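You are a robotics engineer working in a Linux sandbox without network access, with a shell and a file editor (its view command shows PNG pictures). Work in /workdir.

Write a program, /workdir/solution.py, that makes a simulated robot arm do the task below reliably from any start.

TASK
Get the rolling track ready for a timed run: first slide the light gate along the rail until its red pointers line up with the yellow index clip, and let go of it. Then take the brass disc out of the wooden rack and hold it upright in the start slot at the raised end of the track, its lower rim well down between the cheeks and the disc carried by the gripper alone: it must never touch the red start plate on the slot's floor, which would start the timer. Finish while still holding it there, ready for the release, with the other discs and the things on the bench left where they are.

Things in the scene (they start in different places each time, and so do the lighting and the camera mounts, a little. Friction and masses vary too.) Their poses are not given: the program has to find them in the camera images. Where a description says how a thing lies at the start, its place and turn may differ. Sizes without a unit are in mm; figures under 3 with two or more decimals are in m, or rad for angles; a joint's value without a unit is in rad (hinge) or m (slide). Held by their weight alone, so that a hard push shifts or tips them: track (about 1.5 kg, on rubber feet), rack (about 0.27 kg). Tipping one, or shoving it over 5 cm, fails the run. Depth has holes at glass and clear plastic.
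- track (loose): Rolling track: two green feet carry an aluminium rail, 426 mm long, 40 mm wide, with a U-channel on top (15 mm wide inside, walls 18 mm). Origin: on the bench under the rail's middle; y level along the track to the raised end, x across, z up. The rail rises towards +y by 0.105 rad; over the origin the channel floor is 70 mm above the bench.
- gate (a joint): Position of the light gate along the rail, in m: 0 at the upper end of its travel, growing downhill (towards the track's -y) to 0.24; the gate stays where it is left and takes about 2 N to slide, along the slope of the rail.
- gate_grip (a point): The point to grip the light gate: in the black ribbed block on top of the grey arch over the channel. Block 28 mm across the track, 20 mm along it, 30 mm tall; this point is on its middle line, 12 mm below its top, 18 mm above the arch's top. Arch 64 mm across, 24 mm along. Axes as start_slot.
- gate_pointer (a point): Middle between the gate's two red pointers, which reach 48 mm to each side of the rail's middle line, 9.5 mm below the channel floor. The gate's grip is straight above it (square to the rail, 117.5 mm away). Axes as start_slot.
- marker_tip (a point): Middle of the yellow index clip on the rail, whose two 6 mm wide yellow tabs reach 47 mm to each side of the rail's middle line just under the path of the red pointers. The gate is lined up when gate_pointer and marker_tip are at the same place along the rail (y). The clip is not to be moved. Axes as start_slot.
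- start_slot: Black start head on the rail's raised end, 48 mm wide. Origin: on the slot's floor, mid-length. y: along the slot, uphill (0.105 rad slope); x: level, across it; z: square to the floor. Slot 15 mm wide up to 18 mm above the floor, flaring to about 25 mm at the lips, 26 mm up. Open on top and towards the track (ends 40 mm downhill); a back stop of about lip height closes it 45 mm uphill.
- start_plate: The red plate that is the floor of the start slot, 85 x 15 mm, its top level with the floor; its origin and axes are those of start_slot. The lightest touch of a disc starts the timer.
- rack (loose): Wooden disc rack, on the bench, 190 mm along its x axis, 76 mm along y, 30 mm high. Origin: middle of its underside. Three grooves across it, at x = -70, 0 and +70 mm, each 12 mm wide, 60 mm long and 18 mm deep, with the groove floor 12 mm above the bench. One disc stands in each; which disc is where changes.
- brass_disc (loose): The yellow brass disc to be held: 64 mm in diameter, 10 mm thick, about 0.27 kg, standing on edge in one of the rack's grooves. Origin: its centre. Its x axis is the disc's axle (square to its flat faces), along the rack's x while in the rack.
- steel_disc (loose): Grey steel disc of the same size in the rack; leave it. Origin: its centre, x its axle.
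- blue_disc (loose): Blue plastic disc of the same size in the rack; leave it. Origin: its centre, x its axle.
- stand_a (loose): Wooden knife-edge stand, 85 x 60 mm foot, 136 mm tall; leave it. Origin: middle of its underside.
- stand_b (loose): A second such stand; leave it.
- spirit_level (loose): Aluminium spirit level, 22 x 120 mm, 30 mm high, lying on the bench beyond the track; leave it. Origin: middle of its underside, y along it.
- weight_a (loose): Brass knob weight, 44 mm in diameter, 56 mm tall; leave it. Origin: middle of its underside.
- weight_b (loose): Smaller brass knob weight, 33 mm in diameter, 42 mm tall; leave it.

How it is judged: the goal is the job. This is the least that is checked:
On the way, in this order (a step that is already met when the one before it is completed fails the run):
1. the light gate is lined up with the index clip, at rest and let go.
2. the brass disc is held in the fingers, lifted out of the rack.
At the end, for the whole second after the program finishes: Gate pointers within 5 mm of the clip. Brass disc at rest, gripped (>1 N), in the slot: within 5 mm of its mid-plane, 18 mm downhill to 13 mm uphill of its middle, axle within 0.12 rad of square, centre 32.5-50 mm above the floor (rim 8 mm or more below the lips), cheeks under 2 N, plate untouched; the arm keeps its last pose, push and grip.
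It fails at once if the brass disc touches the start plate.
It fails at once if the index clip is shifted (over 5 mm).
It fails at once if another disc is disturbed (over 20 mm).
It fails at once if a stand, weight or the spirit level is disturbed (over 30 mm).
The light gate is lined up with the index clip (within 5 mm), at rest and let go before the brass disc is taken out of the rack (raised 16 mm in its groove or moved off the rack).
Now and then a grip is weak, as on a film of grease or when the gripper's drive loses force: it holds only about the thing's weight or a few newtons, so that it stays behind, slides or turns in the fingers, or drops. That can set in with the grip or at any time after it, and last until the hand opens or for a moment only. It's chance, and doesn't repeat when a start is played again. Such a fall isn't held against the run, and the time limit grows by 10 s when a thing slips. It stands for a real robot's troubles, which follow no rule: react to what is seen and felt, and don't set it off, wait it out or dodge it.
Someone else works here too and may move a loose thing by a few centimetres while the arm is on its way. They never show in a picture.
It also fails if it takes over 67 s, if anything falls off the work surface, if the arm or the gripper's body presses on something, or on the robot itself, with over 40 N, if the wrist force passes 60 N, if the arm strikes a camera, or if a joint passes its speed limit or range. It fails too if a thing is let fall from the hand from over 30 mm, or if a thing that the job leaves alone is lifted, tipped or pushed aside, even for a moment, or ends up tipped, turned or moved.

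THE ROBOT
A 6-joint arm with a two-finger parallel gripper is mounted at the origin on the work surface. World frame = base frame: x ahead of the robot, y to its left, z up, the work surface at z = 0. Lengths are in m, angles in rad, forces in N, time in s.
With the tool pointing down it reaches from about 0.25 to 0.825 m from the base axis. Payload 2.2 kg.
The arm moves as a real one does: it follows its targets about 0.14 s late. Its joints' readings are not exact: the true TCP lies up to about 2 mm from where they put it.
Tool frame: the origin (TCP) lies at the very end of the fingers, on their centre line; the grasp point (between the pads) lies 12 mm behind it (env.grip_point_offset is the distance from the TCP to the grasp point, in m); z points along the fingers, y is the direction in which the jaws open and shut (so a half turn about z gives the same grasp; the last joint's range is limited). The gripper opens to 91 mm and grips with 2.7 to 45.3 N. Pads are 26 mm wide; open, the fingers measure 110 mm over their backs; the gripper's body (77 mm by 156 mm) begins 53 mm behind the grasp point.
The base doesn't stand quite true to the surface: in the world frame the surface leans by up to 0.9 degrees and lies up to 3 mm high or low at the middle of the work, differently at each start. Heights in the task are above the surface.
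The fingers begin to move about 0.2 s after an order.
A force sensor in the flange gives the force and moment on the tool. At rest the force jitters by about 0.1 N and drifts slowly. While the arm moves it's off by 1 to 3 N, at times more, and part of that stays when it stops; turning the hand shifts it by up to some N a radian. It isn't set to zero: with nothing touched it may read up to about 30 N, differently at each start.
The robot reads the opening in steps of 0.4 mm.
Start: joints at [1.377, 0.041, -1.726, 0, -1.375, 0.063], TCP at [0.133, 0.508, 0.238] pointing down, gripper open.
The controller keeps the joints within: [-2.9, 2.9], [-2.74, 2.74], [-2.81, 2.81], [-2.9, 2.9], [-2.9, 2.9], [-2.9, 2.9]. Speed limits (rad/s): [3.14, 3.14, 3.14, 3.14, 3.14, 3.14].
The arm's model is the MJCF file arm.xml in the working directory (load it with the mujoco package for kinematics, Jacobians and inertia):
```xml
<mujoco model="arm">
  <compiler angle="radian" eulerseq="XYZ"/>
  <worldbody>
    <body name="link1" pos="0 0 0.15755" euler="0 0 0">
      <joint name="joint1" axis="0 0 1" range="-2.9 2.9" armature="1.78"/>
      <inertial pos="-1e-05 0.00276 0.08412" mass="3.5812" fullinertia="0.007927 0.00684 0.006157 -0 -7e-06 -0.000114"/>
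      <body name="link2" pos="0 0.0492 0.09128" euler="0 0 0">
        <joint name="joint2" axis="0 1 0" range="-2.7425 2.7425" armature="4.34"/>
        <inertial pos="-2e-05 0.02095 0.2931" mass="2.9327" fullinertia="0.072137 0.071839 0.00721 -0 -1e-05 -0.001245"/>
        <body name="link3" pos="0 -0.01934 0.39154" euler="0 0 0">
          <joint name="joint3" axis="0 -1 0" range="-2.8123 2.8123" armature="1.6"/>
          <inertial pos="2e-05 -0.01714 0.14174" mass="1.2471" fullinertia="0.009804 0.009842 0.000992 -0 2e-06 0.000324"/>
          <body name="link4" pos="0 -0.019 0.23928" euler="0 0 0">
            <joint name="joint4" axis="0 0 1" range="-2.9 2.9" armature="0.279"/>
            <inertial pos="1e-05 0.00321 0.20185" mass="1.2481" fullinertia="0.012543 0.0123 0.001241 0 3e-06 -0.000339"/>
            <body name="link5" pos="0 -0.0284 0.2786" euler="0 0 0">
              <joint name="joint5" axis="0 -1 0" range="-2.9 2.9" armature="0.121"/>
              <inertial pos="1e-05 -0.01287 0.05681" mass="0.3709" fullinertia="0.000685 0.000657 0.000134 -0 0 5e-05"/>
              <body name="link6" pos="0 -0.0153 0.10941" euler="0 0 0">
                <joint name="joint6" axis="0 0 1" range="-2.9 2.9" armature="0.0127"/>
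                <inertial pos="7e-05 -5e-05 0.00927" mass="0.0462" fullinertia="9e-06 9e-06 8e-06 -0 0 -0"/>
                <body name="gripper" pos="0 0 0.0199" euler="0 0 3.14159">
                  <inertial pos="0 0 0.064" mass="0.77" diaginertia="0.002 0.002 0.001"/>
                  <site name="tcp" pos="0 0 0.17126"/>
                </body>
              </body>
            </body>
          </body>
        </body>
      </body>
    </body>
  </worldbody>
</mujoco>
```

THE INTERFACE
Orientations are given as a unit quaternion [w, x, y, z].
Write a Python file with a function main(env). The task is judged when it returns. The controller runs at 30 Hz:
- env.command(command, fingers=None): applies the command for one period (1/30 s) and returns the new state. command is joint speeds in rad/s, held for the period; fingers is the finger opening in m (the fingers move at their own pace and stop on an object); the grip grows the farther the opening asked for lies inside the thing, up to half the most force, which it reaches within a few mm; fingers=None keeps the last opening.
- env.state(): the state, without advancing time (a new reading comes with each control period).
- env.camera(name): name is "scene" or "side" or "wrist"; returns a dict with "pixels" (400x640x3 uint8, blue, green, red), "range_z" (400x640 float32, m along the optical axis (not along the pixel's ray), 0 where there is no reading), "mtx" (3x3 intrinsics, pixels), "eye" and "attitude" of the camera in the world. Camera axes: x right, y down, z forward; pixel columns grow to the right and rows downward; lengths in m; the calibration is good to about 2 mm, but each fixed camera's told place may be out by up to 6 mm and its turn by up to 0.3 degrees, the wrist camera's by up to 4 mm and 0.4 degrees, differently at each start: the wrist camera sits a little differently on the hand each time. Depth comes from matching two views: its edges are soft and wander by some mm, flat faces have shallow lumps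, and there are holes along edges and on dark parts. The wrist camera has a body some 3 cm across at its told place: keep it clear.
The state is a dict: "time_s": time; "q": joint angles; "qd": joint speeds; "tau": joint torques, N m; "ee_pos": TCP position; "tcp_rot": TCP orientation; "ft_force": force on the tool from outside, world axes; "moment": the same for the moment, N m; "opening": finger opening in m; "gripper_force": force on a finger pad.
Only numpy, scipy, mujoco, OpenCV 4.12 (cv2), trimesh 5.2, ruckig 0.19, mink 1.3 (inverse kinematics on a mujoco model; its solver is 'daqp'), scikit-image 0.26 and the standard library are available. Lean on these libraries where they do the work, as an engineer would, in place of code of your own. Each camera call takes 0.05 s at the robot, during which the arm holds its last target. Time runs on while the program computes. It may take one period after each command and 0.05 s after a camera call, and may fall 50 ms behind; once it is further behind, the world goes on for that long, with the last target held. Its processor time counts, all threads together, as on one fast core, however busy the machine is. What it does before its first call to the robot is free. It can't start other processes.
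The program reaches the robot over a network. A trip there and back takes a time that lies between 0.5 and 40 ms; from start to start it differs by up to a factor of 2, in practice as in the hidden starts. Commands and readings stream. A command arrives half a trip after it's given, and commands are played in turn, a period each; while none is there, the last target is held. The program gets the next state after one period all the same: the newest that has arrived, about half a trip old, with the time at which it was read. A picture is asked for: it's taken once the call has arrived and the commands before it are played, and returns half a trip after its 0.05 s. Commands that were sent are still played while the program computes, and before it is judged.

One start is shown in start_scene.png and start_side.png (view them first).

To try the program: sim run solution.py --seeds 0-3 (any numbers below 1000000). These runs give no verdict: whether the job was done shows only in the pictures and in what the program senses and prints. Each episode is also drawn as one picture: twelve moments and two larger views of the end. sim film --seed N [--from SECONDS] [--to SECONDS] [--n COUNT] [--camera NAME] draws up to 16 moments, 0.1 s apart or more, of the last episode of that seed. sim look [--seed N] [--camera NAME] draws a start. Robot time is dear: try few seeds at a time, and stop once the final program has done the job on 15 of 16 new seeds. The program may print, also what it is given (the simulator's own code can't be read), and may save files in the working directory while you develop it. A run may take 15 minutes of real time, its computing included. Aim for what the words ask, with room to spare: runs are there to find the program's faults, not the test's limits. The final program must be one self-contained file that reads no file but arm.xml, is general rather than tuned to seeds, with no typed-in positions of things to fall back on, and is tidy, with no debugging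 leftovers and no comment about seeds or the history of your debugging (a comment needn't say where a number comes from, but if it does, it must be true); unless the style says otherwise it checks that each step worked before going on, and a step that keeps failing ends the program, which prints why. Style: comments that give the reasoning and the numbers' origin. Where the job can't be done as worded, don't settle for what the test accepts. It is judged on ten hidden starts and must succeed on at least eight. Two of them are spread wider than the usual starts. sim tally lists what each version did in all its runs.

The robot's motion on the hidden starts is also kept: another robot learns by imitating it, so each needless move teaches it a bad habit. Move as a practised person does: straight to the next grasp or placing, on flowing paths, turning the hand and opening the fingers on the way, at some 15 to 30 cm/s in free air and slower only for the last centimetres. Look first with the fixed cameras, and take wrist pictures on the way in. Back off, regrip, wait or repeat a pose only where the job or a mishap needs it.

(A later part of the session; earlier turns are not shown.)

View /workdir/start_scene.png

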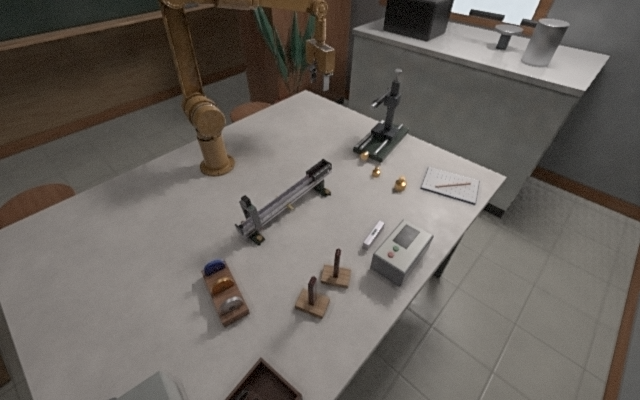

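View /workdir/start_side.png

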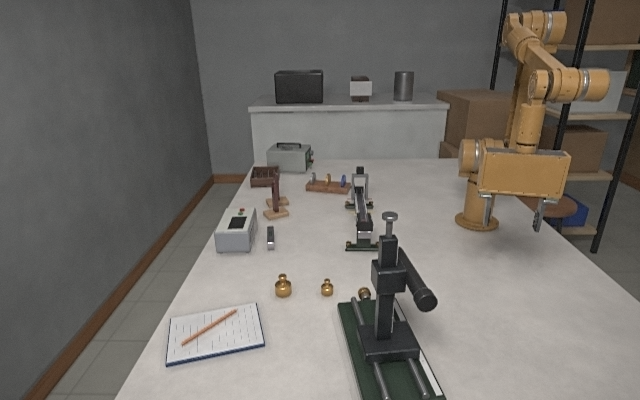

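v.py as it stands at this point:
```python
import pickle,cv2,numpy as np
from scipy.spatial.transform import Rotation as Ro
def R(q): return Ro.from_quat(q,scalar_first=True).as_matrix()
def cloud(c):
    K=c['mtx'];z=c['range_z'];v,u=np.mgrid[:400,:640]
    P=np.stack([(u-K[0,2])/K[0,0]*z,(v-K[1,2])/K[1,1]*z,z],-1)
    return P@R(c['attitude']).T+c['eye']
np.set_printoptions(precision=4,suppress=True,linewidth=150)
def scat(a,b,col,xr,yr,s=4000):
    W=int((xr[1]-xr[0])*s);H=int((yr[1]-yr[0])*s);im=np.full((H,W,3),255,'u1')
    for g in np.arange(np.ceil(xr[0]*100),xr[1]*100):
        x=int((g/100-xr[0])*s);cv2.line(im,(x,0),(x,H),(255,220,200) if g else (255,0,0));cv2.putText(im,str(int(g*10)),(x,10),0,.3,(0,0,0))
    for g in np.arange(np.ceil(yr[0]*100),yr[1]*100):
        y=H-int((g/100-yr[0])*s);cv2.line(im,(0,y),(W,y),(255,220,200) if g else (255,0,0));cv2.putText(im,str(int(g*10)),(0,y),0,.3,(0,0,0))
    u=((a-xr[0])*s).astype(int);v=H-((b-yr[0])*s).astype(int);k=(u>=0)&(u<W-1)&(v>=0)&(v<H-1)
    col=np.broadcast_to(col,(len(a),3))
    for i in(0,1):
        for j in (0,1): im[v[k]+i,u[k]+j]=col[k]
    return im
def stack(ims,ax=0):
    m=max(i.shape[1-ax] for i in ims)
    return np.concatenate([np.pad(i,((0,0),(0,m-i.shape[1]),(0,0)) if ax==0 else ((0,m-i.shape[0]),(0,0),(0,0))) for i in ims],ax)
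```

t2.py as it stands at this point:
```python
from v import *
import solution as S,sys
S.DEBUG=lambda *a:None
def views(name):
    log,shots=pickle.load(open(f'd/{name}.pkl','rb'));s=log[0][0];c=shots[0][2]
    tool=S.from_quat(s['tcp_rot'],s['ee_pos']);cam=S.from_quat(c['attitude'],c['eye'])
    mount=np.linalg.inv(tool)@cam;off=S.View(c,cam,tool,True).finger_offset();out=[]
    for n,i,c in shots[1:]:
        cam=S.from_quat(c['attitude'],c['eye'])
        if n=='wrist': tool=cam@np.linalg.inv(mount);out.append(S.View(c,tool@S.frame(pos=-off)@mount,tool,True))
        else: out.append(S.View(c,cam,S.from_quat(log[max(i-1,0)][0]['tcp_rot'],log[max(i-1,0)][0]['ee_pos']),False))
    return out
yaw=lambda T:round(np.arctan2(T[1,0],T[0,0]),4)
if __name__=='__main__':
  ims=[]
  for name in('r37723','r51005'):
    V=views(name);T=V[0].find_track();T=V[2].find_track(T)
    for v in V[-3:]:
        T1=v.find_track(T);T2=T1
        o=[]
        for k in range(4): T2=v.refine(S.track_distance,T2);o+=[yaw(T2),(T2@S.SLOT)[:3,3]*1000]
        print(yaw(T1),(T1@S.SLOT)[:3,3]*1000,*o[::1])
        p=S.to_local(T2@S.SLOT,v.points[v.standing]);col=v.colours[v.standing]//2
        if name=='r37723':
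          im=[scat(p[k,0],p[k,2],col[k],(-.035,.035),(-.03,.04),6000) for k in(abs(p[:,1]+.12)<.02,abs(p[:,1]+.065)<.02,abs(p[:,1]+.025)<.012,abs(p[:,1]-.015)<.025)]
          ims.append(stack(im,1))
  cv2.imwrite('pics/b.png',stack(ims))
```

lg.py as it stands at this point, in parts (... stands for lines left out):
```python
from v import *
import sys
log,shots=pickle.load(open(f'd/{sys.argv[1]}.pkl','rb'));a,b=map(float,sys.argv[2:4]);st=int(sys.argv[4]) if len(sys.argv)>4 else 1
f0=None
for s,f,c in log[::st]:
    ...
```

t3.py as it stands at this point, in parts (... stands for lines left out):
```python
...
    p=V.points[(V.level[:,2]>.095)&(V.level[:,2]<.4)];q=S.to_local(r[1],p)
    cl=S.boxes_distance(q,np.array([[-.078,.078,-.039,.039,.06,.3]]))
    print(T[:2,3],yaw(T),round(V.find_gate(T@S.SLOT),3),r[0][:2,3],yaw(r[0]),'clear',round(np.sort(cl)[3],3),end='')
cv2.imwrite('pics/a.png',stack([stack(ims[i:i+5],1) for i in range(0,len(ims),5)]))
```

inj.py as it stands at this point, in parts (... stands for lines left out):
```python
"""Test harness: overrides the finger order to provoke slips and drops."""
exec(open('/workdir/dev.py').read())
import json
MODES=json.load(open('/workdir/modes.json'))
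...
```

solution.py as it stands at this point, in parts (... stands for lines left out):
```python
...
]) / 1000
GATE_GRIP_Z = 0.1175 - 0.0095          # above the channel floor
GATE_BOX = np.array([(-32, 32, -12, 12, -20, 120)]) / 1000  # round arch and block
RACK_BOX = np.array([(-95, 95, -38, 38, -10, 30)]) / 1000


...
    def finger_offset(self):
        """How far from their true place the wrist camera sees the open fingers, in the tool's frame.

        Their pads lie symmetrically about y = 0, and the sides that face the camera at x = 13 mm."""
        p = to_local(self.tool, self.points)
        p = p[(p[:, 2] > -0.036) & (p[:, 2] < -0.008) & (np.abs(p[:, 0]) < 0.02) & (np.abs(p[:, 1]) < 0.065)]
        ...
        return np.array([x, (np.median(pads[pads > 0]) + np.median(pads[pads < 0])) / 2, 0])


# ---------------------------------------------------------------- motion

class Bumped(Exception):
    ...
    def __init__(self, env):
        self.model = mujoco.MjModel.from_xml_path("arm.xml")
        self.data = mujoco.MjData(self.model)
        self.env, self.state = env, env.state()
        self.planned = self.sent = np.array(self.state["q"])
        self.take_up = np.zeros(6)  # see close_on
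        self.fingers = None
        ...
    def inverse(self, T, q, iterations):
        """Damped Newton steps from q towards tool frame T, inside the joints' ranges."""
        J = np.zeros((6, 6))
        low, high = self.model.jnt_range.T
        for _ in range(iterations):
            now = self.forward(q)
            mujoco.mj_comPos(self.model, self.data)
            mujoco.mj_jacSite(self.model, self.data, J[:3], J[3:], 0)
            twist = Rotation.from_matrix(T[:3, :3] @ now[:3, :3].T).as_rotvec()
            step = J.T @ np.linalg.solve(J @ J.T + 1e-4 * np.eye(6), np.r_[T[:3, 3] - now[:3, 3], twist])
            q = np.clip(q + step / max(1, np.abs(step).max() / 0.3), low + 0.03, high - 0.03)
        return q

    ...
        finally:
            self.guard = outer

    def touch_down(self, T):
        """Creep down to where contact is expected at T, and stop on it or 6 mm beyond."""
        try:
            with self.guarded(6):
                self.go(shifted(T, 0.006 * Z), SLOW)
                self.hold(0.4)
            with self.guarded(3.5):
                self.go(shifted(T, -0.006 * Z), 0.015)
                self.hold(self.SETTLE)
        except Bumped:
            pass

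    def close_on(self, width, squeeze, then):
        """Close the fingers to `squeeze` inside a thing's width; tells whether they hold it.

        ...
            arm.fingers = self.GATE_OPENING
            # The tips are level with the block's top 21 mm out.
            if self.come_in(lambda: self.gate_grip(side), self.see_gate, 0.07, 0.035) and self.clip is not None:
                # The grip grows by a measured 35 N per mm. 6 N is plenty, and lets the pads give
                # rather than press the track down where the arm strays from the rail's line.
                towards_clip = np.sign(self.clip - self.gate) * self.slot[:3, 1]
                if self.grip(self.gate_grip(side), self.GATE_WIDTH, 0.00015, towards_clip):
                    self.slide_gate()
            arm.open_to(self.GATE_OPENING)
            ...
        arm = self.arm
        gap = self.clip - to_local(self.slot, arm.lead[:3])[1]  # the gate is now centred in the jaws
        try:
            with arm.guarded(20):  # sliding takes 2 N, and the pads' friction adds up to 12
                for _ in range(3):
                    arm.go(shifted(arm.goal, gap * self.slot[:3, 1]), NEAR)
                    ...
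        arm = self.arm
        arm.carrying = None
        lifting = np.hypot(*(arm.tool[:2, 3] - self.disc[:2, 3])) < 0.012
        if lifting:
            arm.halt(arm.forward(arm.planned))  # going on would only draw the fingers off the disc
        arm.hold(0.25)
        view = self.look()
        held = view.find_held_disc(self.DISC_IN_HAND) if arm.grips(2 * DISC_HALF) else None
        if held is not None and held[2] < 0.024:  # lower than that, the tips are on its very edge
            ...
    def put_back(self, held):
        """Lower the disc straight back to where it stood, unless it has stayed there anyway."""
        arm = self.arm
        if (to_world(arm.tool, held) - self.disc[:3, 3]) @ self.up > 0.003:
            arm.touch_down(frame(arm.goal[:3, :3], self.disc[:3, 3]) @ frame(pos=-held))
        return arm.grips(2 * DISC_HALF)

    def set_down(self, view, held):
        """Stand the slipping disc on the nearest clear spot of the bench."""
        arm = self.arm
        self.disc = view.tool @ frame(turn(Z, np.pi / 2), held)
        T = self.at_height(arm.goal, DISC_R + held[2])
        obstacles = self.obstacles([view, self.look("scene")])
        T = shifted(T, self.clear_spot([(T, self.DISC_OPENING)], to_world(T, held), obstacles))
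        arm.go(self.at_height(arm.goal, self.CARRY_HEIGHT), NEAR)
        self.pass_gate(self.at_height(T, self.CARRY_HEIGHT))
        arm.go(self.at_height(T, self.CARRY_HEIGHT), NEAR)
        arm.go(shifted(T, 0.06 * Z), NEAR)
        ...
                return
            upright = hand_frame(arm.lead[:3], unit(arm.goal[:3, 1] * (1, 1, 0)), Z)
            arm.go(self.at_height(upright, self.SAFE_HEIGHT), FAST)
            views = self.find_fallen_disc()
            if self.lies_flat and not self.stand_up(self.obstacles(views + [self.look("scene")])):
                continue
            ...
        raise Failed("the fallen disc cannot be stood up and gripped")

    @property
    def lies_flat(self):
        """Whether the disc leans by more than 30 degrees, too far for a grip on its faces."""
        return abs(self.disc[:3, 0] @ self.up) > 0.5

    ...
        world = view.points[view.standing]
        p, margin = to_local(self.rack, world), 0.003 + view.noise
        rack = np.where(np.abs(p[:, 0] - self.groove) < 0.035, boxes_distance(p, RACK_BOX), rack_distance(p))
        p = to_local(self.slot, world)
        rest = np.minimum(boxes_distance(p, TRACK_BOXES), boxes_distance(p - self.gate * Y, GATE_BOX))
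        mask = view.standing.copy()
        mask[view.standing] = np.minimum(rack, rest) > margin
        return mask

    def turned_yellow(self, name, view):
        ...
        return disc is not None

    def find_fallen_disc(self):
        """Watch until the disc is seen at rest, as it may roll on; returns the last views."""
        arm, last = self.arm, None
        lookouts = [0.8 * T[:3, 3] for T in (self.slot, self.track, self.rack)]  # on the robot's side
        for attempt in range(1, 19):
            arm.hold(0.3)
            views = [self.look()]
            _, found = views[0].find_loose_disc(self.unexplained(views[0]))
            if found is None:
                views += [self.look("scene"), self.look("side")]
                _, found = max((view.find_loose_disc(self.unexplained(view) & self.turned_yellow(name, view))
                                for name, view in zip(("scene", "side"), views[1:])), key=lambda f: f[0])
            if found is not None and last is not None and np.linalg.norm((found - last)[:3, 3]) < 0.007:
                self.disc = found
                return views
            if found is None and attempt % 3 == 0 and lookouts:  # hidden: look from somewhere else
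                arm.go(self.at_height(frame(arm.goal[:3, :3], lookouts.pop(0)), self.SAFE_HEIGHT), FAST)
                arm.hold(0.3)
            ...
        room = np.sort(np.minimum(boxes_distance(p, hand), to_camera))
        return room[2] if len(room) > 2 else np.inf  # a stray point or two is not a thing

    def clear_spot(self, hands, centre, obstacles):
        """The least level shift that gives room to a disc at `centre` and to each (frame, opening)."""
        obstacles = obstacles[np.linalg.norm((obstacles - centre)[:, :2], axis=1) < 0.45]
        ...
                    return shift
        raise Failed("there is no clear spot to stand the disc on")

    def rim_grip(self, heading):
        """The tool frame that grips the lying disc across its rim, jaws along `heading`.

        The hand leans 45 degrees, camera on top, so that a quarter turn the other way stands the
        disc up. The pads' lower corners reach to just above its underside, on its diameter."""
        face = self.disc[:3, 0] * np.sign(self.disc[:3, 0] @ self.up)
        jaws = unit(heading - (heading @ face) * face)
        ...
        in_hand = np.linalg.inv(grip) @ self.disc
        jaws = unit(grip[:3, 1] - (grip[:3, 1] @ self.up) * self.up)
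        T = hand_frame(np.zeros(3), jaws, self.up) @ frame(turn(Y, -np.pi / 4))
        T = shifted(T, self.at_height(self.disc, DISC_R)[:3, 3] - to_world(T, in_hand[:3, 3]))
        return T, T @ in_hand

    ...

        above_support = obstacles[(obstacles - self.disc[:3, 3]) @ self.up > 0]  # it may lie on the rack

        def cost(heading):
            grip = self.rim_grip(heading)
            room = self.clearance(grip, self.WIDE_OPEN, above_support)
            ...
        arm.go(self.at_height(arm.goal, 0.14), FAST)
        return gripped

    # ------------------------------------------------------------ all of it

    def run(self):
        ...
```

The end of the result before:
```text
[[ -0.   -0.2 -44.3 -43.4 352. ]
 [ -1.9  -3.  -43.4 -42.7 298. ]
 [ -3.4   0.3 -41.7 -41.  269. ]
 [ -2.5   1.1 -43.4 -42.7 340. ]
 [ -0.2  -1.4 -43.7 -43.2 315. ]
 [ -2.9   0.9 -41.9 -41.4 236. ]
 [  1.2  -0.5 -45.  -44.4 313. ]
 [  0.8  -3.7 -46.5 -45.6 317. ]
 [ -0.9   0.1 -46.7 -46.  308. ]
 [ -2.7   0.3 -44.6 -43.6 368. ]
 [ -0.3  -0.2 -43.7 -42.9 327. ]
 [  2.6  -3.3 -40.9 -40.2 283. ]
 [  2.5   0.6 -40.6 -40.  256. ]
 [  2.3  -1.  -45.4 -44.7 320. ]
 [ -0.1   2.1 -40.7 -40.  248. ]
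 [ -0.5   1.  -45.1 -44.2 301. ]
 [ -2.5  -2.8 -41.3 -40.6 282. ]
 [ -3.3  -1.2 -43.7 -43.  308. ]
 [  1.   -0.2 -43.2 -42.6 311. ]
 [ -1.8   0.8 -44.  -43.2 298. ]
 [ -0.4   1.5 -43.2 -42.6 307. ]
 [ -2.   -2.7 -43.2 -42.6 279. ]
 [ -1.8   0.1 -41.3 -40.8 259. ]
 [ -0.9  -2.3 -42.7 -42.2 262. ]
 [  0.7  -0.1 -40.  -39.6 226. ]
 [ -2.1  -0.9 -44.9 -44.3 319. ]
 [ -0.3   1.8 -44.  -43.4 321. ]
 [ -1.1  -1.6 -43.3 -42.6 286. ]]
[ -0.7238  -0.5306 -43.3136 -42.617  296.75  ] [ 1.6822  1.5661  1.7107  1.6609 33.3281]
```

```bash
cd /workdir; python - <<'E'
s=open('solution.py').read()
def rep(a,b):
    global s
    assert s.count(a)==1,a
    s=s.replace(a,b)
def between(a,b,new):
    global s
    i=s.index(a);j=s.index(b,i);s=s[:i]+new+s[j:]
between('        Their pads lie symmetrically','# ---------------------------------------------------------------- motion','''        Their pads lie symmetrically about y = 0 with their faces 45.5 mm out, and the fingers'
        sides that face the camera at x = 13 mm. The pads' upper edges show at z = -43.3 mm (the
        mean over many mountings of the camera)."""
        p = to_local(self.tool, self.points)
        p = p[(p[:, 2] > -0.055) & (p[:, 2] < -0.008) & (np.abs(p[:, 0]) < 0.02) & (np.abs(p[:, 1]) < 0.065)]
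        lower = p[p[:, 2] > -0.036]
        if len(lower) < 50:
            raise Failed("the wrist camera does not see the fingers")
        x = np.percentile(lower[:, 0], 92) - 0.013
        pads = lower[np.abs(lower[:, 0] - x) < 0.008, 1]
        y = (np.median(pads[pads > 0]) + np.median(pads[pads < 0])) / 2
        edge = (np.abs(p[:, 0] - x) < 0.009) & (np.abs(np.abs(p[:, 1] - y) - 0.0465) < 0.001) & (p[:, 2] < -0.03)
        z = np.percentile(p[edge, 2], 15) + 0.0433 if edge.sum() > 50 else 0
        return np.array([x, y, z])


''')
rep('''        low, high = self.model.jnt_range.T
''','')
rep("low + 0.03, high - 0.03)","*self.limits)")
rep('''        self.env, self.state = env, env.state()
''','''        self.limits = self.model.jnt_range.T * 0.99
        self.limits[1, 2] = -0.25   # the elbow never straightens, so it cannot flip downwards
        self.env, self.state = env, env.state()
''')
between('    def touch_down(','    def close_on','''    def touch_down(self, T):
        """Creep down to T, where contact is expected; on a touch, stop and take the load off."""
        try:
            with self.guarded(6):
                self.go(shifted(T, 0.005 * Z), SLOW)
                self.hold(0.3)
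            with self.guarded(3.5):
                self.go(T, 0.015)
                self.hold(self.SETTLE)
        except Bumped:
            self.go(shifted(self.goal, 0.001 * Z), SLOW)

''')
rep("T = self.at_height(arm.goal, DISC_R + held[2])","T = self.at_height(arm.goal, DISC_R + held[2] - 0.001)")
rep('''        T = shifted(T, self.clear_spot([(T, self.DISC_OPENING)], to_world(T, held), obstacles))
''','''        T = self.clear_spot(T, self.DISC_OPENING, to_world(T, held), obstacles) @ T
''')
between('    def clear_spot(','    def rim_grip','''    def clear_spot(self, T, opening, centre, obstacles):
        """The least level shift and turn that give room to the hand at T and the disc at `centre`."""
        obstacles = obstacles[np.linalg.norm((obstacles - centre)[:, :2], axis=1) < 0.5]
        for radius in np.arange(0, 0.3, 0.04):
            for angle in np.linspace(0, 2 * np.pi, 12 if radius else 1, endpoint=False):
                spot = centre + self.track[:3, :3] @ turn(Z, angle) @ (radius * X)
                apart = np.linalg.norm((obstacles - spot)[:, :2], axis=1)
                if not 0.35 < np.hypot(*spot[:2]) < 0.68 or np.sum(apart < 0.09) > 2:
                    continue
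                for twist in (0, 0.8, -0.8, 1.6, -1.6):
                    move = frame(turn(self.up, twist), spot) @ frame(pos=-centre)
                    if (self.clearance(move @ T, opening, obstacles) > 0.02
                            and self.arm.effort([self.at_height(move @ T, self.SAFE_HEIGHT), move @ T]) < np.inf):
                        return move
        raise Failed("there is no clear spot to stand the disc on")

''')
rep("The pads' lower corners reach to just above its underside, on its diameter.","The pads' lower corners reach to 1 mm above its underside, on its diameter.")
rep("self.at_height(self.disc, DISC_R)[:3, 3]","self.at_height(self.disc, DISC_R - 0.001)[:3, 3]")
between('        def cost(heading):','    # ------------------------------------------------------------ all of it','''        def hover(heading):
            return self.at_height(backed(self.rim_grip(heading), 0.08), self.SAFE_HEIGHT)

        def cost(heading):
            grip = self.rim_grip(heading)
            room = self.clearance(grip, self.WIDE_OPEN, above_support)
            if room < 0.003:
                return np.inf
            return arm.effort([hover(heading), grip]) + 300 * max(0, 0.03 - room)  # 1 cm is worth 3 rad
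        headings = [turn(Z, angle) @ X for angle in np.linspace(0, 2 * np.pi, 24, endpoint=False)]
        costs = [cost(heading) for heading in headings]
        DEBUG("costs", np.round(costs, 1), np.round([1000*self.clearance(self.rim_grip(h), self.WIDE_OPEN, above_support) for h in headings]))
        if np.isinf(min(costs)):
            raise Failed("the fallen disc lies where the hand cannot get at it")
        heading = headings[np.argmin(costs)]

        arm.fingers = self.WIDE_OPEN
        arm.go(hover(heading), FAST)
        if not self.come_in(lambda: self.rim_grip(heading), self.see_loose_disc, 0.08, 0.05):
            return False
        grip = self.rim_grip(heading)
        arm.go(shifted(grip, 0.018 * Z), NEAR)
        arm.touch_down(grip)
        gripped = arm.close_on(2 * DISC_R, 0.01, self.up)
        if gripped:
            down, disc = self.stood_up(grip)
            move = self.clear_spot(down, self.WIDE_OPEN, disc[:3, 3], obstacles)
            down, self.disc = move @ down, move @ disc
            # Turn it low down where the hand has room all round, else above everything.
            roomy = np.sum(np.linalg.norm((obstacles - disc[:3, 3])[:, :2], axis=1) < 0.12) < 3
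            height = 0.07 if roomy and np.allclose(move, np.eye(4)) else self.SAFE_HEIGHT
            arm.go(self.at_height(arm.goal, height), NEAR)
            arm.go(self.at_height(down, height), FAST)
            arm.go(shifted(down, 0.02 * Z), NEAR)
            gripped = arm.grips(2 * DISC_R)
            if gripped:
                arm.touch_down(down)
        arm.open_to(self.WIDE_OPEN)
        arm.hold(0.1)
        arm.go(backed(arm.goal, 0.07), NEAR)
        arm.go(self.at_height(arm.goal, 0.14), FAST)
        return gripped

''')
open('solution.py','w').write(s)
E
sed -i 's/^    try: G\[.main.\](r)/    try: G["main"](r)/' dev.py
echo '{"47586":[1.5,9,0.00993],"50242":[1.2,0.3,0.014],"55055":[3.2,9,0.00993],"50108":[0.75,0.3,0.014]}' > modes.json
sim run inj.py --seeds 17,21,22,26 2>&1 | grep -v -e 'gate/clip' -e '^ *$' -e '^ *look [a-z]* [0-9.]* | $' | cut -c1-400
```

```text
seed 17: ran (22.67 s, 0.09 s of it while the program computed)
  peaks (forces smoothed over 0.04 s; joint_speed as a share of its limit): {'wrist_N': 7.59, 'joint_speed': 0.26}
  printed:
    look wrist 8.66 | discs [ 0.039 -0.109  0.08 ] | disc [ 0.5754 -0.2715  0.0425] 0.116 | 
    look wrist 9.21 | discs [ 0.028 -0.1    0.084] | disc [ 0.5764 -0.2713  0.0431] 0.1236 | 
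    look wrist 11.12 | held 658 1.0 [-0.2683  0.     -4.7414] | 
    look wrist 12.65 | held 633 0.9984 [-0.3281  0.     -4.783 ] | The grip on the disc is weak; setting it down for a new one.
    look wrist 14.32 | held 642 0.9984 [-0.2488  0.     -4.7498] | 
    look wrist 16.68 | held 665 0.9985 [-0.2676  0.     -3.8615] | 
    look wrist 18.09 | held 656 1.0 [-0.3392  0.     -5.4802] | 
    look wrist 19.81 | held 653 0.9969 [-0.3562  0.     -5.497 ] | slot [0.6735 0.2067 0.0929] -0.0554 | 
    look wrist 20.19 | held 653 1.0 [-0.2956  0.     -5.4288] | slot [0.6736 0.206  0.0926] -0.0564 | 
    look wrist 21.32 | held 659 1.0 [-0.3159  0.     -5.4714] | slot [0.6738 0.206  0.0924] -0.0548 | error [0.4957 0.2408 1.3614] | Done: the gate is at the clip and the brass disc is held in the start slot.
    saved r47586
seed 21: ran (15.19 s, 0.13 s of it while the program computed)
  peaks (forces smoothed over 0.04 s; joint_speed as a share of its limit): {'wrist_N': 11.84, 'joint_speed': 0.24}
  printed:
    look wrist 7.99 | discs [ 0.075 -0.009 -0.128] | disc [ 0.6261 -0.1622  0.0478] -2.9374 | 
    look wrist 8.57 | discs [ 0.078 -0.003 -0.13 ] | disc [ 0.6258 -0.1623  0.048 ] -2.941 | 
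    look wrist 10.56 | held 633 1.0 [ 0.3543 -0.     -4.9412] | 
    look wrist 11.68 | The disc has left the fingers; looking for it.
    look wrist 12.13 | discs [] | 
    look side 12.72 | loose 49 0.9728 [ 0.5183 -0.0568  0.0026] [ 0.0165 -0.0027  0.9999] | 
    look side 13.17 | loose 69 0.9227 [ 0.5249 -0.0616  0.0034] [0.0458 0.0264 0.9986] | 
    look side 13.62 | loose 55 0.9333 [ 0.5261 -0.0607  0.0029] [0.034  0.0123 0.9993] | 
    look scene 13.62 | The disc lies flat; standing it up.
    costs [inf inf inf inf inf inf inf inf inf inf inf inf inf inf inf inf inf inf inf inf inf inf inf inf] [-11.  -9. -12. -19. -14.  -7.  -5.  -1.  -2.  -4.  -5.  -8. -20. -27. -32. -32. -36. -35. -32. -33. -36. -30. -18. -18.] | Stopped: the fallen disc lies where the hand cannot get at it.
    saved r50242
seed 22: ran (24.11 s, 0.07 s of it while the program computed)
  peaks (forces smoothed over 0.04 s; joint_speed as a share of its limit): {'wrist_N': 13.65, 'joint_speed': 0.26}
  printed:
    look wrist 8.47 | discs [ 0.076 -0.131  0.026] | disc [ 0.6128 -0.2016  0.0443] -2.5181 | 
    look wrist 9.02 | discs [ 0.08  -0.127  0.013] | disc [ 0.6128 -0.2013  0.0449] -2.5187 | 
    look wrist 10.93 | held 616 1.0 [-0.7341  0.     -4.8771] | 
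    look wrist 13.12 | held 620 0.9952 [-0.6885  0.     -4.8923] | slot [0.6304 0.2453 0.0865] 0.0686 | 
    look wrist 13.51 | held 620 1.0 [-0.6468  0.     -4.866 ] | slot [0.6312 0.2441 0.0862] 0.0646 | 
    look wrist 14.16 | held 614 1.0 [-0.7271  0.     -4.874 ] | The grip on the disc is weak; setting it down for a new one.
    look wrist 16.43 | held 605 1.0 [-0.7357  0.     -3.2034] | 
    look wrist 18.75 | held 599 1.0 [-0.6566  0.     -2.115 ] | 
    look wrist 20.23 | held 619 1.0 [ 0.2692 -0.     -5.4522] | 
    look wrist 21.29 | held 621 1.0 [ 0.283  -0.     -5.4254] | slot [0.6308 0.2447 0.0858] 0.0664 | 
    look wrist 21.68 | held 623 0.9984 [ 0.2314 -0.     -5.4078] | slot [0.631  0.2441 0.086 ] 0.0655 | 
    look wrist 22.76 | held 634 0.9968 [ 0.2254 -0.     -5.4332] | slot [0.6313 0.2444 0.0862] 0.066 | error [0.3093 0.0366 0.9322] | Done: the gate is at the clip and the brass disc is held in the start slot.
    saved r55055
seed 26: ran (33.67 s, 0.07 s of it while the program computed)
  peaks (forces smoothed over 0.04 s; joint_speed as a share of its limit): {'wrist_N': 10.38, 'joint_speed': 0.46}
  printed:
    look wrist 8.43 | discs [ 0.016 -0.111  0.082] | disc [ 0.6619 -0.2791  0.0441] -0.0584 | 
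    look wrist 8.98 | discs [ 0.009 -0.109  0.086] | disc [ 0.6619 -0.2793  0.0448] -0.0536 | 
    look wrist 10.93 | held 642 1.0 [ 0.3146 -0.     -4.8069] | 
    look wrist 11.59 | The disc has left the fingers; looking for it.
    look wrist 12.04 | refine rack_distance 1500 0.746 | discs [] | 
    look wrist 12.76 | loose 830 0.9425 [ 0.6352 -0.2754  0.035 ] [0.0001 0.0065 1.    ] | 
    look wrist 13.11 | loose 724 0.945 [ 0.6353 -0.2757  0.035 ] [ 0.0027 -0.0011  1.    ] | 
    look scene 13.11 | The disc lies flat; standing it up.
    costs [inf inf inf inf inf inf inf inf 12. inf inf inf inf inf inf inf inf inf inf inf inf inf inf inf] [-3. -5. -4. -2.  4. 16.  6. 12.  7.  3. -2. -3. -1. -2. -4. -5.  0.  0.  0.  0.  1. -3. -3. -0.] | 
    look wrist 14.81 | loose 931 0.9375 [ 0.6344 -0.2774  0.0351] [-0.0019  0.0033  1.    ] | 
    look wrist 15.2 | loose 1433 0.9658 [ 0.6341 -0.278   0.035 ] [-0.001  -0.0003  1.    ] | 
    look wrist 25.32 | loose 174 0.9444 [ 0.4183 -0.1712  0.0314] [0.8676 0.4971 0.0143] | 
    look wrist 25.83 | loose 137 0.9562 [ 0.4162 -0.1724  0.0316] [ 0.8437  0.529  -0.0917] | 
    look wrist 26.42 | loose 275 0.9733 [ 0.4157 -0.1732  0.0318] [ 0.8521  0.5181 -0.0746] | 
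    look wrist 28.33 | held 650 0.9985 [ 0.329  -0.     -5.0282] | 
    look wrist 30.82 | held 638 0.9969 [ 0.2638 -0.     -5.0709] | slot [0.5494 0.3537 0.0859] 0.0797 | 
    look wrist 31.21 | held 640 1.0 [ 0.2634 -0.     -4.9898] | slot [0.5492 0.3537 0.0853] 0.0809 | 
    look wrist 32.33 | held 649 1.0 [ 0.2871 -0.     -5.0052] | slot [0.5493 0.3531 0.0852] 0.0802 | error [0.507  1.0318 1.0675] | Done: the gate is at the clip and the brass disc is held in the start slot.
    saved r50108
seed 17 drawn, picture: /workdir/pics/film_62_17.png
seed 21 drawn, picture: /workdir/pics/film_62_21.png
seed 22 drawn, picture: /workdir/pics/film_62_22.png
seed 26 drawn, picture: /workdir/pics/film_62_26.png
4 run
```

View /workdir/pics/film_62_21.png

```bash
cd /workdir; python - <<'E'
s=open('solution.py').read()
def rep(a,b):
    global s
    assert s.count(a)==1,a
    s=s.replace(a,b)
rep('''        if lifting:
            arm.halt(arm.forward(arm.planned))  # going on would only draw the fingers off the disc
        arm.hold(0.25)
''','''        # Lifting on would draw the fingers off the disc, and lowering on would bring it to the plate.
        if lifting or to_local(self.track, arm.lead[:3])[2] < self.CARRY_HEIGHT - 0.01:
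            arm.halt(arm.forward(arm.planned))
            if not lifting:
                arm.go(self.at_height(arm.goal, self.CARRY_HEIGHT), NEAR)
        arm.hold(0.25)
''')
rep('''        if (to_world(arm.tool, held) - self.disc[:3, 3]) @ self.up > 0.003:
            arm.touch_down(frame(arm.goal[:3, :3], self.disc[:3, 3]) @ frame(pos=-held))
''','''        raised = (to_world(arm.tool, held) - self.disc[:3, 3]) @ self.up
        if raised > 0.003:
            T = self.face_grip(self.sides[0]) @ frame(pos=self.DISC_IN_HAND - held)
            arm.go(backed(T, min(raised, 0.045)), NEAR)  # in line with the groove before entering it
            arm.touch_down(T)
''')
rep('''        arm.go(self.at_height(arm.goal, self.CARRY_HEIGHT), NEAR)
        self.pass_gate(self.at_height(T''','''        self.pass_gate(self.at_height(T''')
open('solution.py','w').write(s)
E
cat > pl.py <<'E'
from v import *
import sys
log,shots=pickle.load(open(f'd/{sys.argv[1]}.pkl','rb'))
t=np.array([s['time_s'] for s,_,_ in log]);p=np.array([s['ee_pos'] for s,_,_ in log]);F=np.array([s['ft_force'] for s,_,_ in log]);F-=F[0]
v=np.linalg.norm(np.diff(p,axis=0),axis=1)/np.diff(t);k=1600/t[-1]
im=np.full((900,1650,3),255,'u1')
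def L(x,y,c):cv2.polylines(im,[np.c_[x*k,y].astype('i4')],0,c,2)
for y in(50,150,250,350,600,750):cv2.line(im,(0,y),(1650,y),(200,200,200))
L(t[1:],350-v*1000,(255,0,0));L(t,350-p[:,2]*1000,(0,160,0));L(t,350-np.array([s['opening'] for s,_,_ in log])*1000,(0,0,0))
for j,c in enumerate([(0,0,255),(0,160,0),(255,0,0)]):L(t,600-F[:,j]*10,c)
L(t,880-np.array([s['gripper_force'] for s,_,_ in log])*5,(0,0,0))
for i in range(int(t[-1])+1):cv2.putText(im,str(i),(int(i*k),15),0,.5,0)
cv2.imwrite('pics/a.png',im)
E
python pl.py r55055
```

View /workdir/pics/a.png

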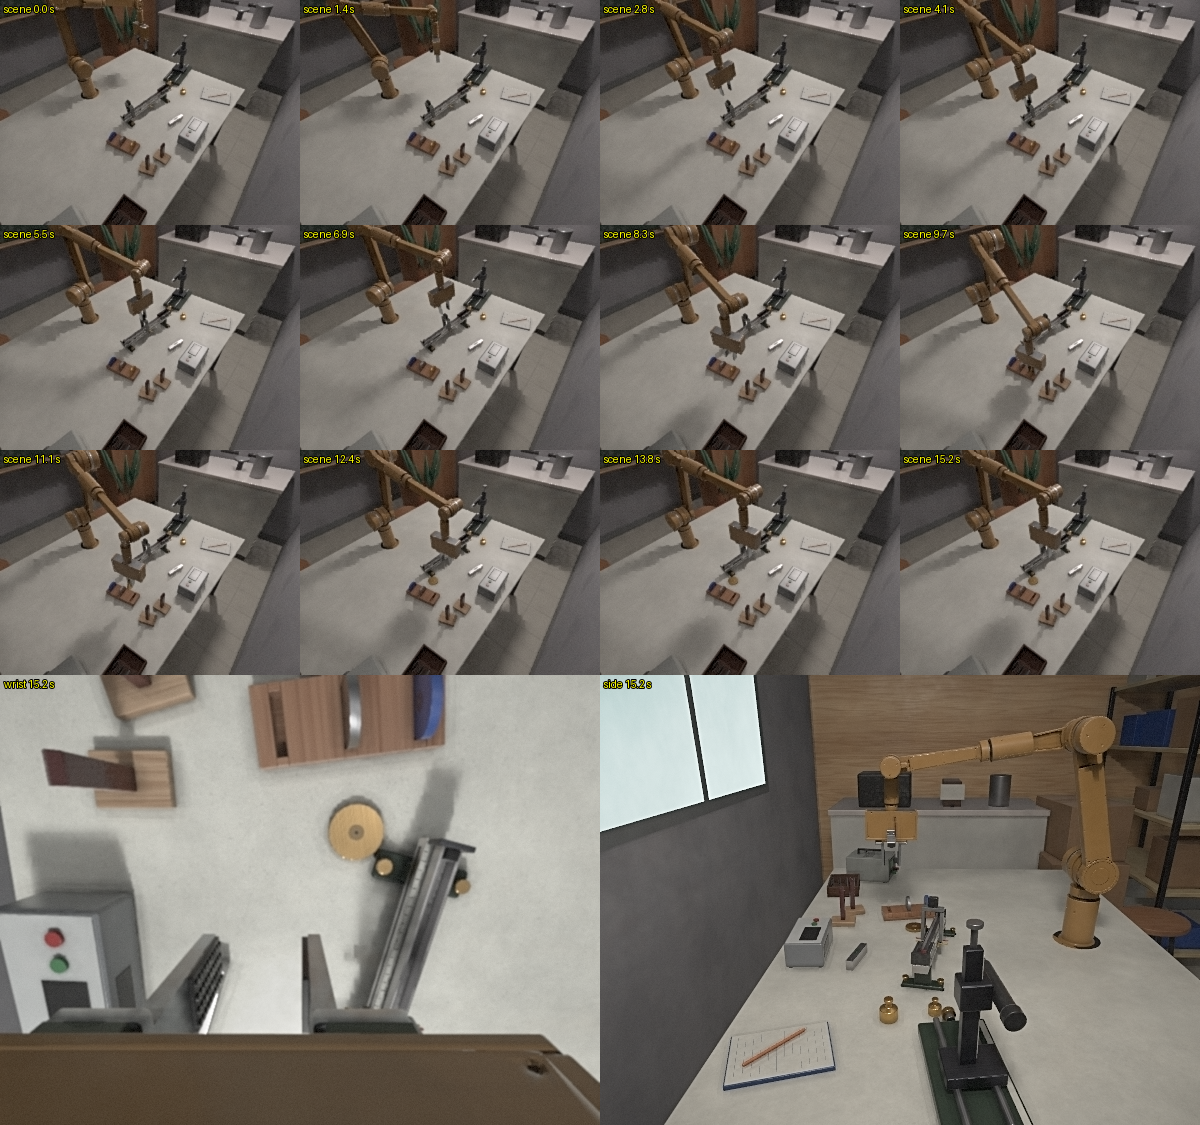

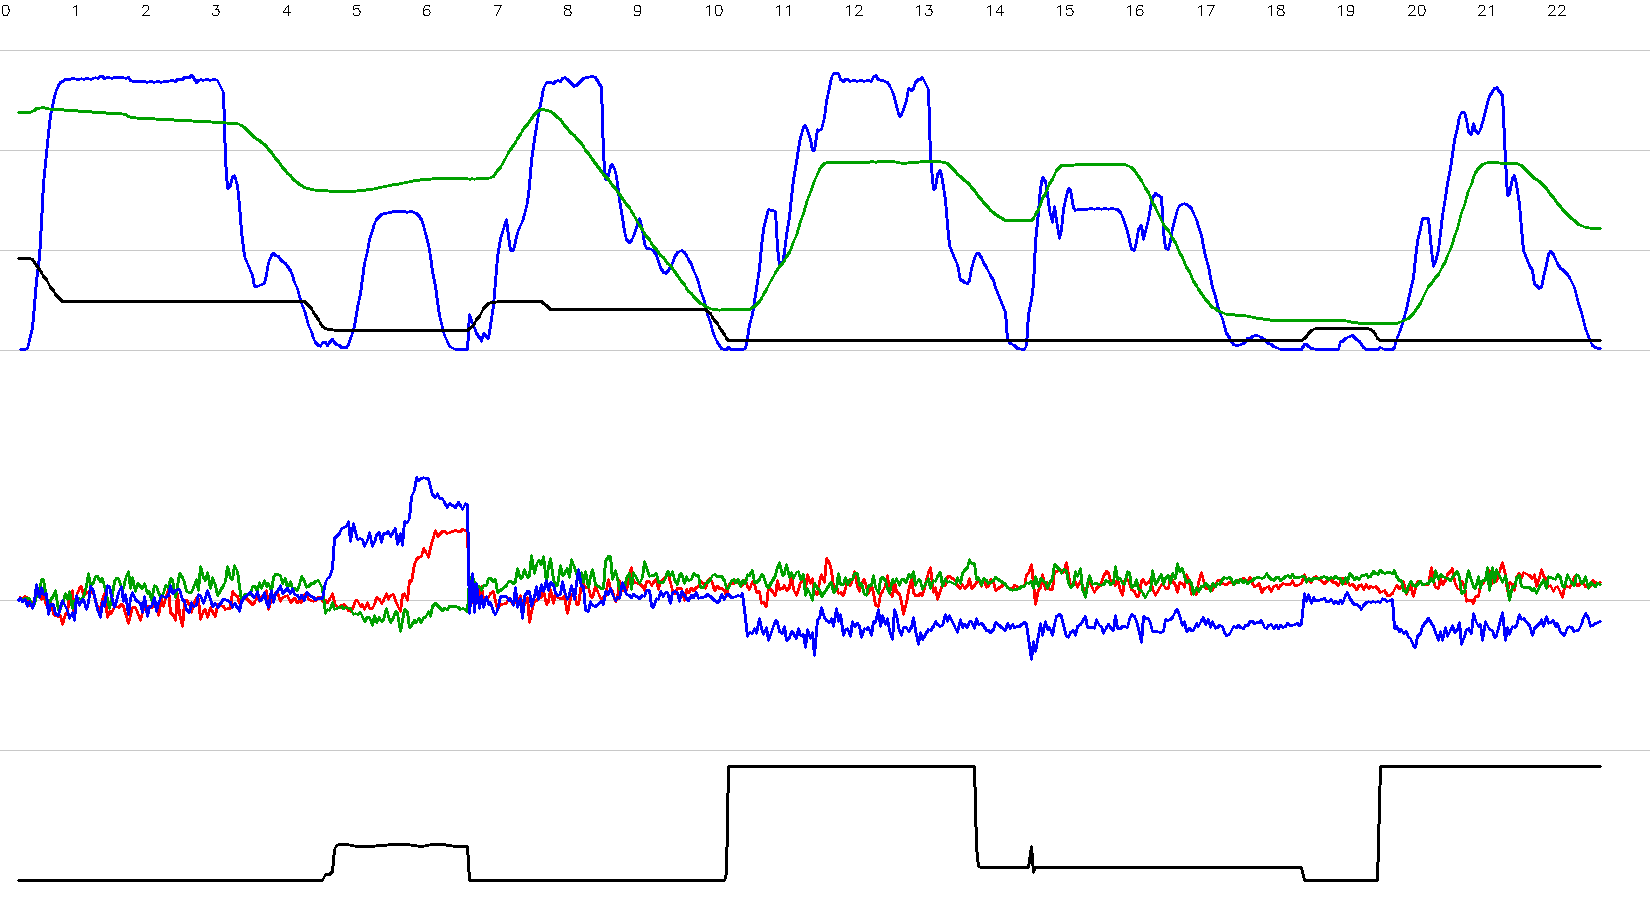

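```bash
cd /workdir; python -c "
from t2 import *
V=views('r37723');T=V[0].find_track(None);T=V[1].find_track(T)
for v in V[1:3]:
  T=v.find_track(T);p=S.to_local(T,v.points);k=(abs(p[:,0])>.03)&(abs(p[:,0])<.075)&(p[:,2]>.006)&(p[:,2]<.04)&(v.yellowness(v.colours)>.03)
  for s in(-1,1):
    q=p[k&(abs(p[:,1]*s-.17)<.04)];q[:,0]=abs(q[:,0]);print(len(q),np.percentile(q,(3,50,97),axis=0).T.ravel() if len(q) else 0)
"
```

```text
213 [ 0.0377  0.0458  0.0548 -0.184  -0.17   -0.1605  0.0102  0.0216  0.0256]
143 [0.0378 0.0454 0.0547 0.1526 0.1581 0.1756 0.0078 0.0232 0.0259]
212 [ 0.0346  0.0456  0.0551 -0.1819 -0.1701 -0.159   0.01    0.0186  0.0253]
97 [0.0372 0.0466 0.0541 0.1515 0.156  0.1711 0.0119 0.023  0.026 ]
```

```bash
cd /workdir; python - <<'E'
s=open('solution.py').read()
def rep(a,b):
    global s
    assert s.count(a)==1,a
    s=s.replace(a,b)
def between(a,b,new):
    global s
    i=s.index(a);j=s.index(b,i);s=s[:i]+new+s[j:]
rep("RACK_BOX = np","# The feet with their brass knobs, measured, in the track's frame.\nFEET_BOXES = np.array([(-57, 57, -186, -154, 0, 26), (-57, 57, 148, 180, 0, 26)]) / 1000\nRACK_BOX = np")
between("        p = to_local(self.slot, world)\n        rest","        return mask",'''        gate = boxes_distance(to_local(self.slot, world) - self.gate * Y, GATE_BOX)
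        p = to_local(self.track, world)
        mask = view.standing.copy()
        mask[view.standing] = np.min([rack, gate, track_distance(p), boxes_distance(p, FEET_BOXES)], axis=0) > margin
''')
between("            views = self.find_fallen_disc()","    @property\n    def lies_flat",'''            view = self.find_fallen_disc()
            if view is None:  # seen only from afar
                view = self.look_at_disc()
            if view is not None and self.lies_flat:
                stood = self.stand_up(self.obstacles([view, self.look("scene")]))
                view = self.look_at_disc() if stood else None
            if view is not None and not self.lies_flat:
                self.choose_sides()
                arm.go(self.at_height(self.face_grip(self.sides[0]), self.SAFE_HEIGHT), FAST)
                self.grip_standing_disc(self.see_loose_disc)
                return
        raise Failed("the fallen disc cannot be stood up and gripped")

    def look_at_disc(self):
        """Go over the fallen disc for a close picture; returns it if the disc is in it."""
        arm = self.arm
        if self.lies_flat:
            T = hand_frame(self.disc[:3, 3], unit(np.cross(self.disc[:3, 3], Z)), Z)
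        else:
            self.choose_sides()
            T = self.face_grip(self.sides[0])
        T = self.at_height(T, self.SAFE_HEIGHT)
        if np.isinf(arm.effort([T])):
            raise Failed("the fallen disc is out of reach")
        arm.go(T, FAST)
        arm.hold(0.3)
        view = self.look()
        return view if self.see_loose_disc(view) else None

''')
rep('''as it may roll on; returns the last views."""''','''as it may roll on.

        Returns the wrist camera's view if that shows it, None if only a fixed camera does."""''')
between("            views = [self.look()]","            if found is not None and last",'''            close = self.look()
            _, found = close.find_loose_disc(self.unexplained(close))
            if found is None:
                close, views = None, {name: self.look(name) for name in ("scene", "side")}
                _, found = max((view.find_loose_disc(self.unexplained(view) & self.turned_yellow(name, view))
                                for name, view in views.items()), key=lambda result: result[0])
''')
rep("                return views\n","                return close\n")
rep("self.GATE_WIDTH, 0.00015,","self.GATE_WIDTH, 0.0001,")
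rep("6 N is plenty","About 4 N is plenty")
rep("and the pads' friction adds up to 12","and the pads' friction adds some 10")
open('solution.py','w').write(s)
E
cat > mv.py <<'E'
"""Test harness: makes the remembered poses wrong, as if things had been moved."""
exec(open('/workdir/dev.py').read())
globals().update({k:v for k,v in G.items() if k not in('main','__name__')})
def off(T,d,a): return frame(turn(Z,a),T[:3,3]+np.r_[d,0])@frame(pos=-T[:3,3])
class J(Job):
    def survey(s):
        super().survey();s.rng=np.random.default_rng(int(s.track[0,3]*1e4))
        s.track=off(s.track,s.d(),.1)@s.track
        M=off(s.rack,s.d(),-.15);s.rack=M@s.rack;s.disc=M@s.disc
    def d(s):
        a=s.rng.uniform(0,6.28);print('\nMOVED',np.cos(a),np.sin(a));return .04*np.array([np.cos(a),np.sin(a)])
    def lift_disc(s):
        super().lift_disc();s.track=off(s.track,s.d(),-.08)@s.track
G['Job']=J
E
sim run inj.py --seeds 21 2>&1 | grep -v -e 'gate/clip' -e '^ *$' -e '^ *look [a-z]* [0-9.]* | $' | cut -c1-400;  sim run mv.py --seeds 9,14,20 2>&1 | grep -v -e '^ *$' -e '^ *look [a-z]* [0-9.]* | $' | cut -c1-220
```

```text
seed 21: ran (35.92 s, 0.12 s of it while the program computed)
  peaks (forces smoothed over 0.04 s; joint_speed as a share of its limit): {'wrist_N': 9.12, 'joint_speed': 0.64}
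  printed:
    look wrist 7.99 | discs [ 0.077 -0.007 -0.126] | disc [ 0.626  -0.1622  0.0477] -2.938 | 
    look wrist 8.57 | discs [ 0.078 -0.003 -0.13 ] | disc [ 0.6258 -0.1623  0.048 ] -2.9412 | 
    look wrist 10.53 | held 631 1.0 [ 0.4293 -0.     -4.9276] | 
    look wrist 11.68 | The disc has left the fingers; looking for it.
    look wrist 12.13 | discs [] | 
    look wrist 12.72 | loose 702 0.9358 [ 0.5329 -0.0364  0.0071] [0.0622 0.0082 0.998 ] | 
    look wrist 13.07 | loose 616 0.9058 [ 0.5332 -0.036   0.0071] [0.0614 0.0015 0.9981] | 
    look scene 13.07 | The disc lies flat; standing it up.
    costs [ inf  inf 14.5  inf  inf  inf  inf  inf  inf  inf  inf  inf  inf  inf  inf  inf  inf  inf  inf  inf  inf  inf  inf  inf] [ -4.   1.   5.  -4.   4.   5.  14.  26.  15.   5.  -2.  -4. -14. -21. -24. -22. -21. -24. -21. -24. -23. -22. -24. -10.] | 
    look wrist 16.73 | loose 944 0.9508 [ 0.5375 -0.0368  0.007 ] [0.0595 0.0081 0.9982] | 
    look wrist 17.08 | loose 1437 0.9575 [ 0.5371 -0.0378  0.007 ] [0.0594 0.0017 0.9982] | 
    look wrist 28.2 | loose 105 0.9524 [ 0.6121 -0.0098  0.0316] [0.2626 0.9644 0.0317] | 
    look wrist 28.76 | loose 143 0.9557 [ 0.6121 -0.0087  0.032 ] [ 0.2491  0.9684 -0.0102] | 
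    look wrist 29.34 | loose 294 0.9739 [ 0.6118 -0.0098  0.0318] [ 0.2574  0.9652 -0.0459] | 
    look wrist 31.29 | held 628 0.9984 [ 0.0769 -0.     -4.8396] | 
    look wrist 33.04 | held 592 1.0 [ 0.0681 -0.     -4.8402] | slot [0.5038 0.2997 0.0898] -0.1618 | 
    look wrist 33.42 | held 569 0.9982 [ 0.1255 -0.     -4.8192] | slot [0.504  0.3011 0.0896] -0.1654 | 
    look wrist 34.51 | held 579 0.9827 [ 0.0328 -0.     -4.8695] | slot [0.5041 0.3008 0.0895] -0.1636 | error [0.3713 0.7563 1.0822] | Done: the gate is at the clip and the brass disc is held in the start slot.
    saved r50242
seed 21 drawn, picture: /workdir/pics/film_63_21.png
1 run
seed 9: ran (17.9 s, 0.07 s of it while the program computed)
  peaks (forces smoothed over 0.04 s; joint_speed as a share of its limit): {'wrist_N': 9.69, 'joint_speed': 0.26}
  printed:
    look scene 0.0 | slot [0.6312 0.2972 0.0857] 0.1126 | gate/clip -0.3109 None | discs [ 0.115  0.032 -0.193] | disc [ 0.6174 -0.3579  0.0419] 3.0044 | 
    MOVED -0.7108762223041408 -0.7033171379702003
    MOVED -0.9969493935498268 0.07805066752201817
    look wrist 3.15 | slot [0.6344 0.2948 0.0884] 0.1139 | mark 0.0222 | block -0.3036 | mark 0.1149 | gate/clip -0.3057 -0.2102 | 
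    look wrist 3.81 | slot [0.634  0.2947 0.0882] 0.1152 | mark 0.0352 | block -0.3061 | mark 0.1157 | gate/clip -0.3044 -0.2101 | 
    look wrist 6.39 | slot [0.6335 0.2946 0.0879] 0.1129 | mark 0.0689 | block -0.2103 | gate/clip -0.2094 -0.2101 | 
    look wrist 7.11 | slot [0.6337 0.2948 0.0874] 0.1131 | mark 0.0579 | block -0.211 | gate/clip -0.2092 -0.2101 | 
    look wrist 8.93 | discs [ 0.056 -0.011 -0.098] | disc [ 0.62   -0.3603  0.0463] 3.0023 | 
    look wrist 9.81 | discs [ 0.061 -0.003 -0.099] | disc [ 0.6201 -0.36    0.0466] 3.0085 | 
    look wrist 11.72 | held 634 0.9968 [ 0.1388 -0.     -4.8559] | 
    MOVED -0.5035145651509202 0.8639867375607566
    look wrist 14.78 | held 653 1.0 [ 0.2655 -0.     -4.8236] | slot [0.6327 0.2951 0.0861] 0.1127 | 
    look wrist 15.43 | held 655 0.9985 [ 0.1657 -0.     -4.8623] | slot [0.6334 0.2935 0.0859] 0.1109 | 
    look wrist 16.55 | held 669 0.997 [ 0.2036 -0.     -4.857 ] | slot [0.6333 0.2947 0.0863] 0.1138 | error [ 0.4578 -1.0134  0.8605] | Done: the gate is at the clip and the brass disc is held in the start slot.
    saved r53516
seed 14: ran (17.59 s, 0.14 s of it while the program computed)
  peaks (forces smoothed over 0.04 s; joint_speed as a share of its limit): {'wrist_N': 11.84, 'joint_speed': 0.33}
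  printed:
    look scene 0.0 | slot [0.4495 0.1952 0.0878] 0.1449 | gate/clip -0.3148 None | discs [ 0.059 -0.1    0.005] | disc [ 0.5709 -0.2495  0.044 ] 0.2358 | 
    MOVED -0.9872166444982694 0.15938411723122745
    MOVED 0.6145883758648129 -0.7888479753741221
    look wrist 3.0 | slot [0.451  0.1927 0.0905] 0.1469 | mark 0.0644 | block -0.3091 | mark 0.1388 | gate/clip -0.3108 -0.1647 | 
    look wrist 3.56 | slot [0.4511 0.1924 0.0911] 0.1478 | mark 0.06 | block -0.3118 | mark 0.1403 | gate/clip -0.3112 -0.1664 | 
    look wrist 6.44 | refine track_distance 1500 0.8933 | slot [0.4505 0.1942 0.0909] 0.1474 | mark 0.0642 | block -0.1692 | gate/clip -0.1687 -0.1664 | 
    look wrist 7.12 | refine track_distance 1500 0.8773 | slot [0.4504 0.1945 0.0916] 0.1483 | mark 0.0665 | block -0.1672 | gate/clip -0.1671 -0.1664 | 
    look wrist 7.84 | slot [0.4507 0.194  0.0894] 0.1468 | mark 0.06 | block -0.1671 | gate/clip -0.1655 -0.1664 | 
    look wrist 9.26 | discs [ 0.075 -0.093  0.009] | disc [ 0.5723 -0.2532  0.0474] 0.2349 | 
    look wrist 10.01 | discs [ 0.079 -0.088  0.013] | disc [ 0.5738 -0.2533  0.0475] 0.237 | 
    look wrist 11.97 | held 661 0.9985 [-0.1073  0.     -4.6345] | 
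    MOVED -0.5359975106520853 0.8442195618290111
    look wrist 14.48 | held 647 0.9969 [-0.0222  0.     -4.6955] | slot [0.4496 0.1951 0.088 ] 0.1477 | 
    look wrist 15.1 | held 651 0.9985 [-0.1227  0.     -4.7841] | slot [0.4504 0.1936 0.0875] 0.1462 | 
    look wrist 16.18 | held 651 0.9985 [-0.1193  0.     -4.6402] | slot [0.4502 0.1945 0.0875] 0.1465 | error [ 0.634  -0.6635  1.0561] | Done: the gate is at the clip and the brass disc is held in the start slot.
    saved r50360
seed 20: ran (18.79 s, 0.07 s of it while the program computed)
  peaks (forces smoothed over 0.04 s; joint_speed as a share of its limit): {'wrist_N': 9.25, 'joint_speed': 0.24}
  printed:
    look scene 0.0 | slot [0.4876 0.2826 0.08  ] 0.0068 | gate/clip -0.2968 None | discs [-0.2    0.042  0.106] | disc [ 0.5278 -0.4808  0.0454] -0.1838 | 
    MOVED -0.9368976463407189 -0.34960377612551785
    MOVED -0.5915762983180124 -0.8062490206309451
    look wrist 2.69 | slot [0.4825 0.2877 0.0886] 0.0139 | mark 0.0344 | block -0.2927 | mark 0.1302 | gate/clip -0.2935 -0.1661 | 
    look wrist 3.28 | slot [0.4827 0.2873 0.0894] 0.0133 | mark 0.0247 | block -0.2945 | mark 0.125 | gate/clip -0.2931 -0.1666 | 
    look wrist 6.07 | slot [0.4829 0.2865 0.0883] 0.0139 | mark 0.0642 | block -0.1662 | gate/clip -0.1654 -0.1666 | 
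    look wrist 6.78 | slot [0.483  0.287  0.0882] 0.0138 | mark 0.066 | block -0.1673 | gate/clip -0.1658 -0.1666 | 
    look wrist 9.27 | discs [-0.116 -0.018  0.06 ] | disc [ 0.5299 -0.4746  0.0509] -0.1642 | 
    look wrist 10.22 | discs [-0.124 -0.011  0.065] | disc [ 0.5299 -0.4755  0.0509] -0.168 | 
    look wrist 12.13 | held 658 1.0 [ 0.5029 -0.     -5.1834] | 
    MOVED -0.013308241564567854 -0.9999114414319196
    look wrist 15.43 | held 654 1.0 [ 0.5215 -0.     -5.1642] | slot [0.4841 0.2548 0.0843] 0.0129 | 
    look wrist 15.91 | held 647 1.0 [ 0.6582 -0.     -5.1406] | slot [0.4843 0.2872 0.087 ] 0.0083 | 
    look wrist 16.32 | held 659 0.9985 [ 0.6549 -0.     -5.1924] | slot [0.4843 0.2869 0.0871] 0.0094 | 
    look wrist 17.44 | held 661 0.9985 [ 0.6429 -0.     -5.1753] | slot [0.484  0.2868 0.0868] 0.0116 | error [0.9762 1.0148 1.3754] | Done: the gate is at the clip and the brass disc is held in the start slot.
    saved r41842
seed 9 drawn, picture: /workdir/pics/film_66_9.png
seed 14 drawn, picture: /workdir/pics/film_66_14.png
seed 20 drawn, picture: /workdir/pics/film_66_20.png
3 run
```

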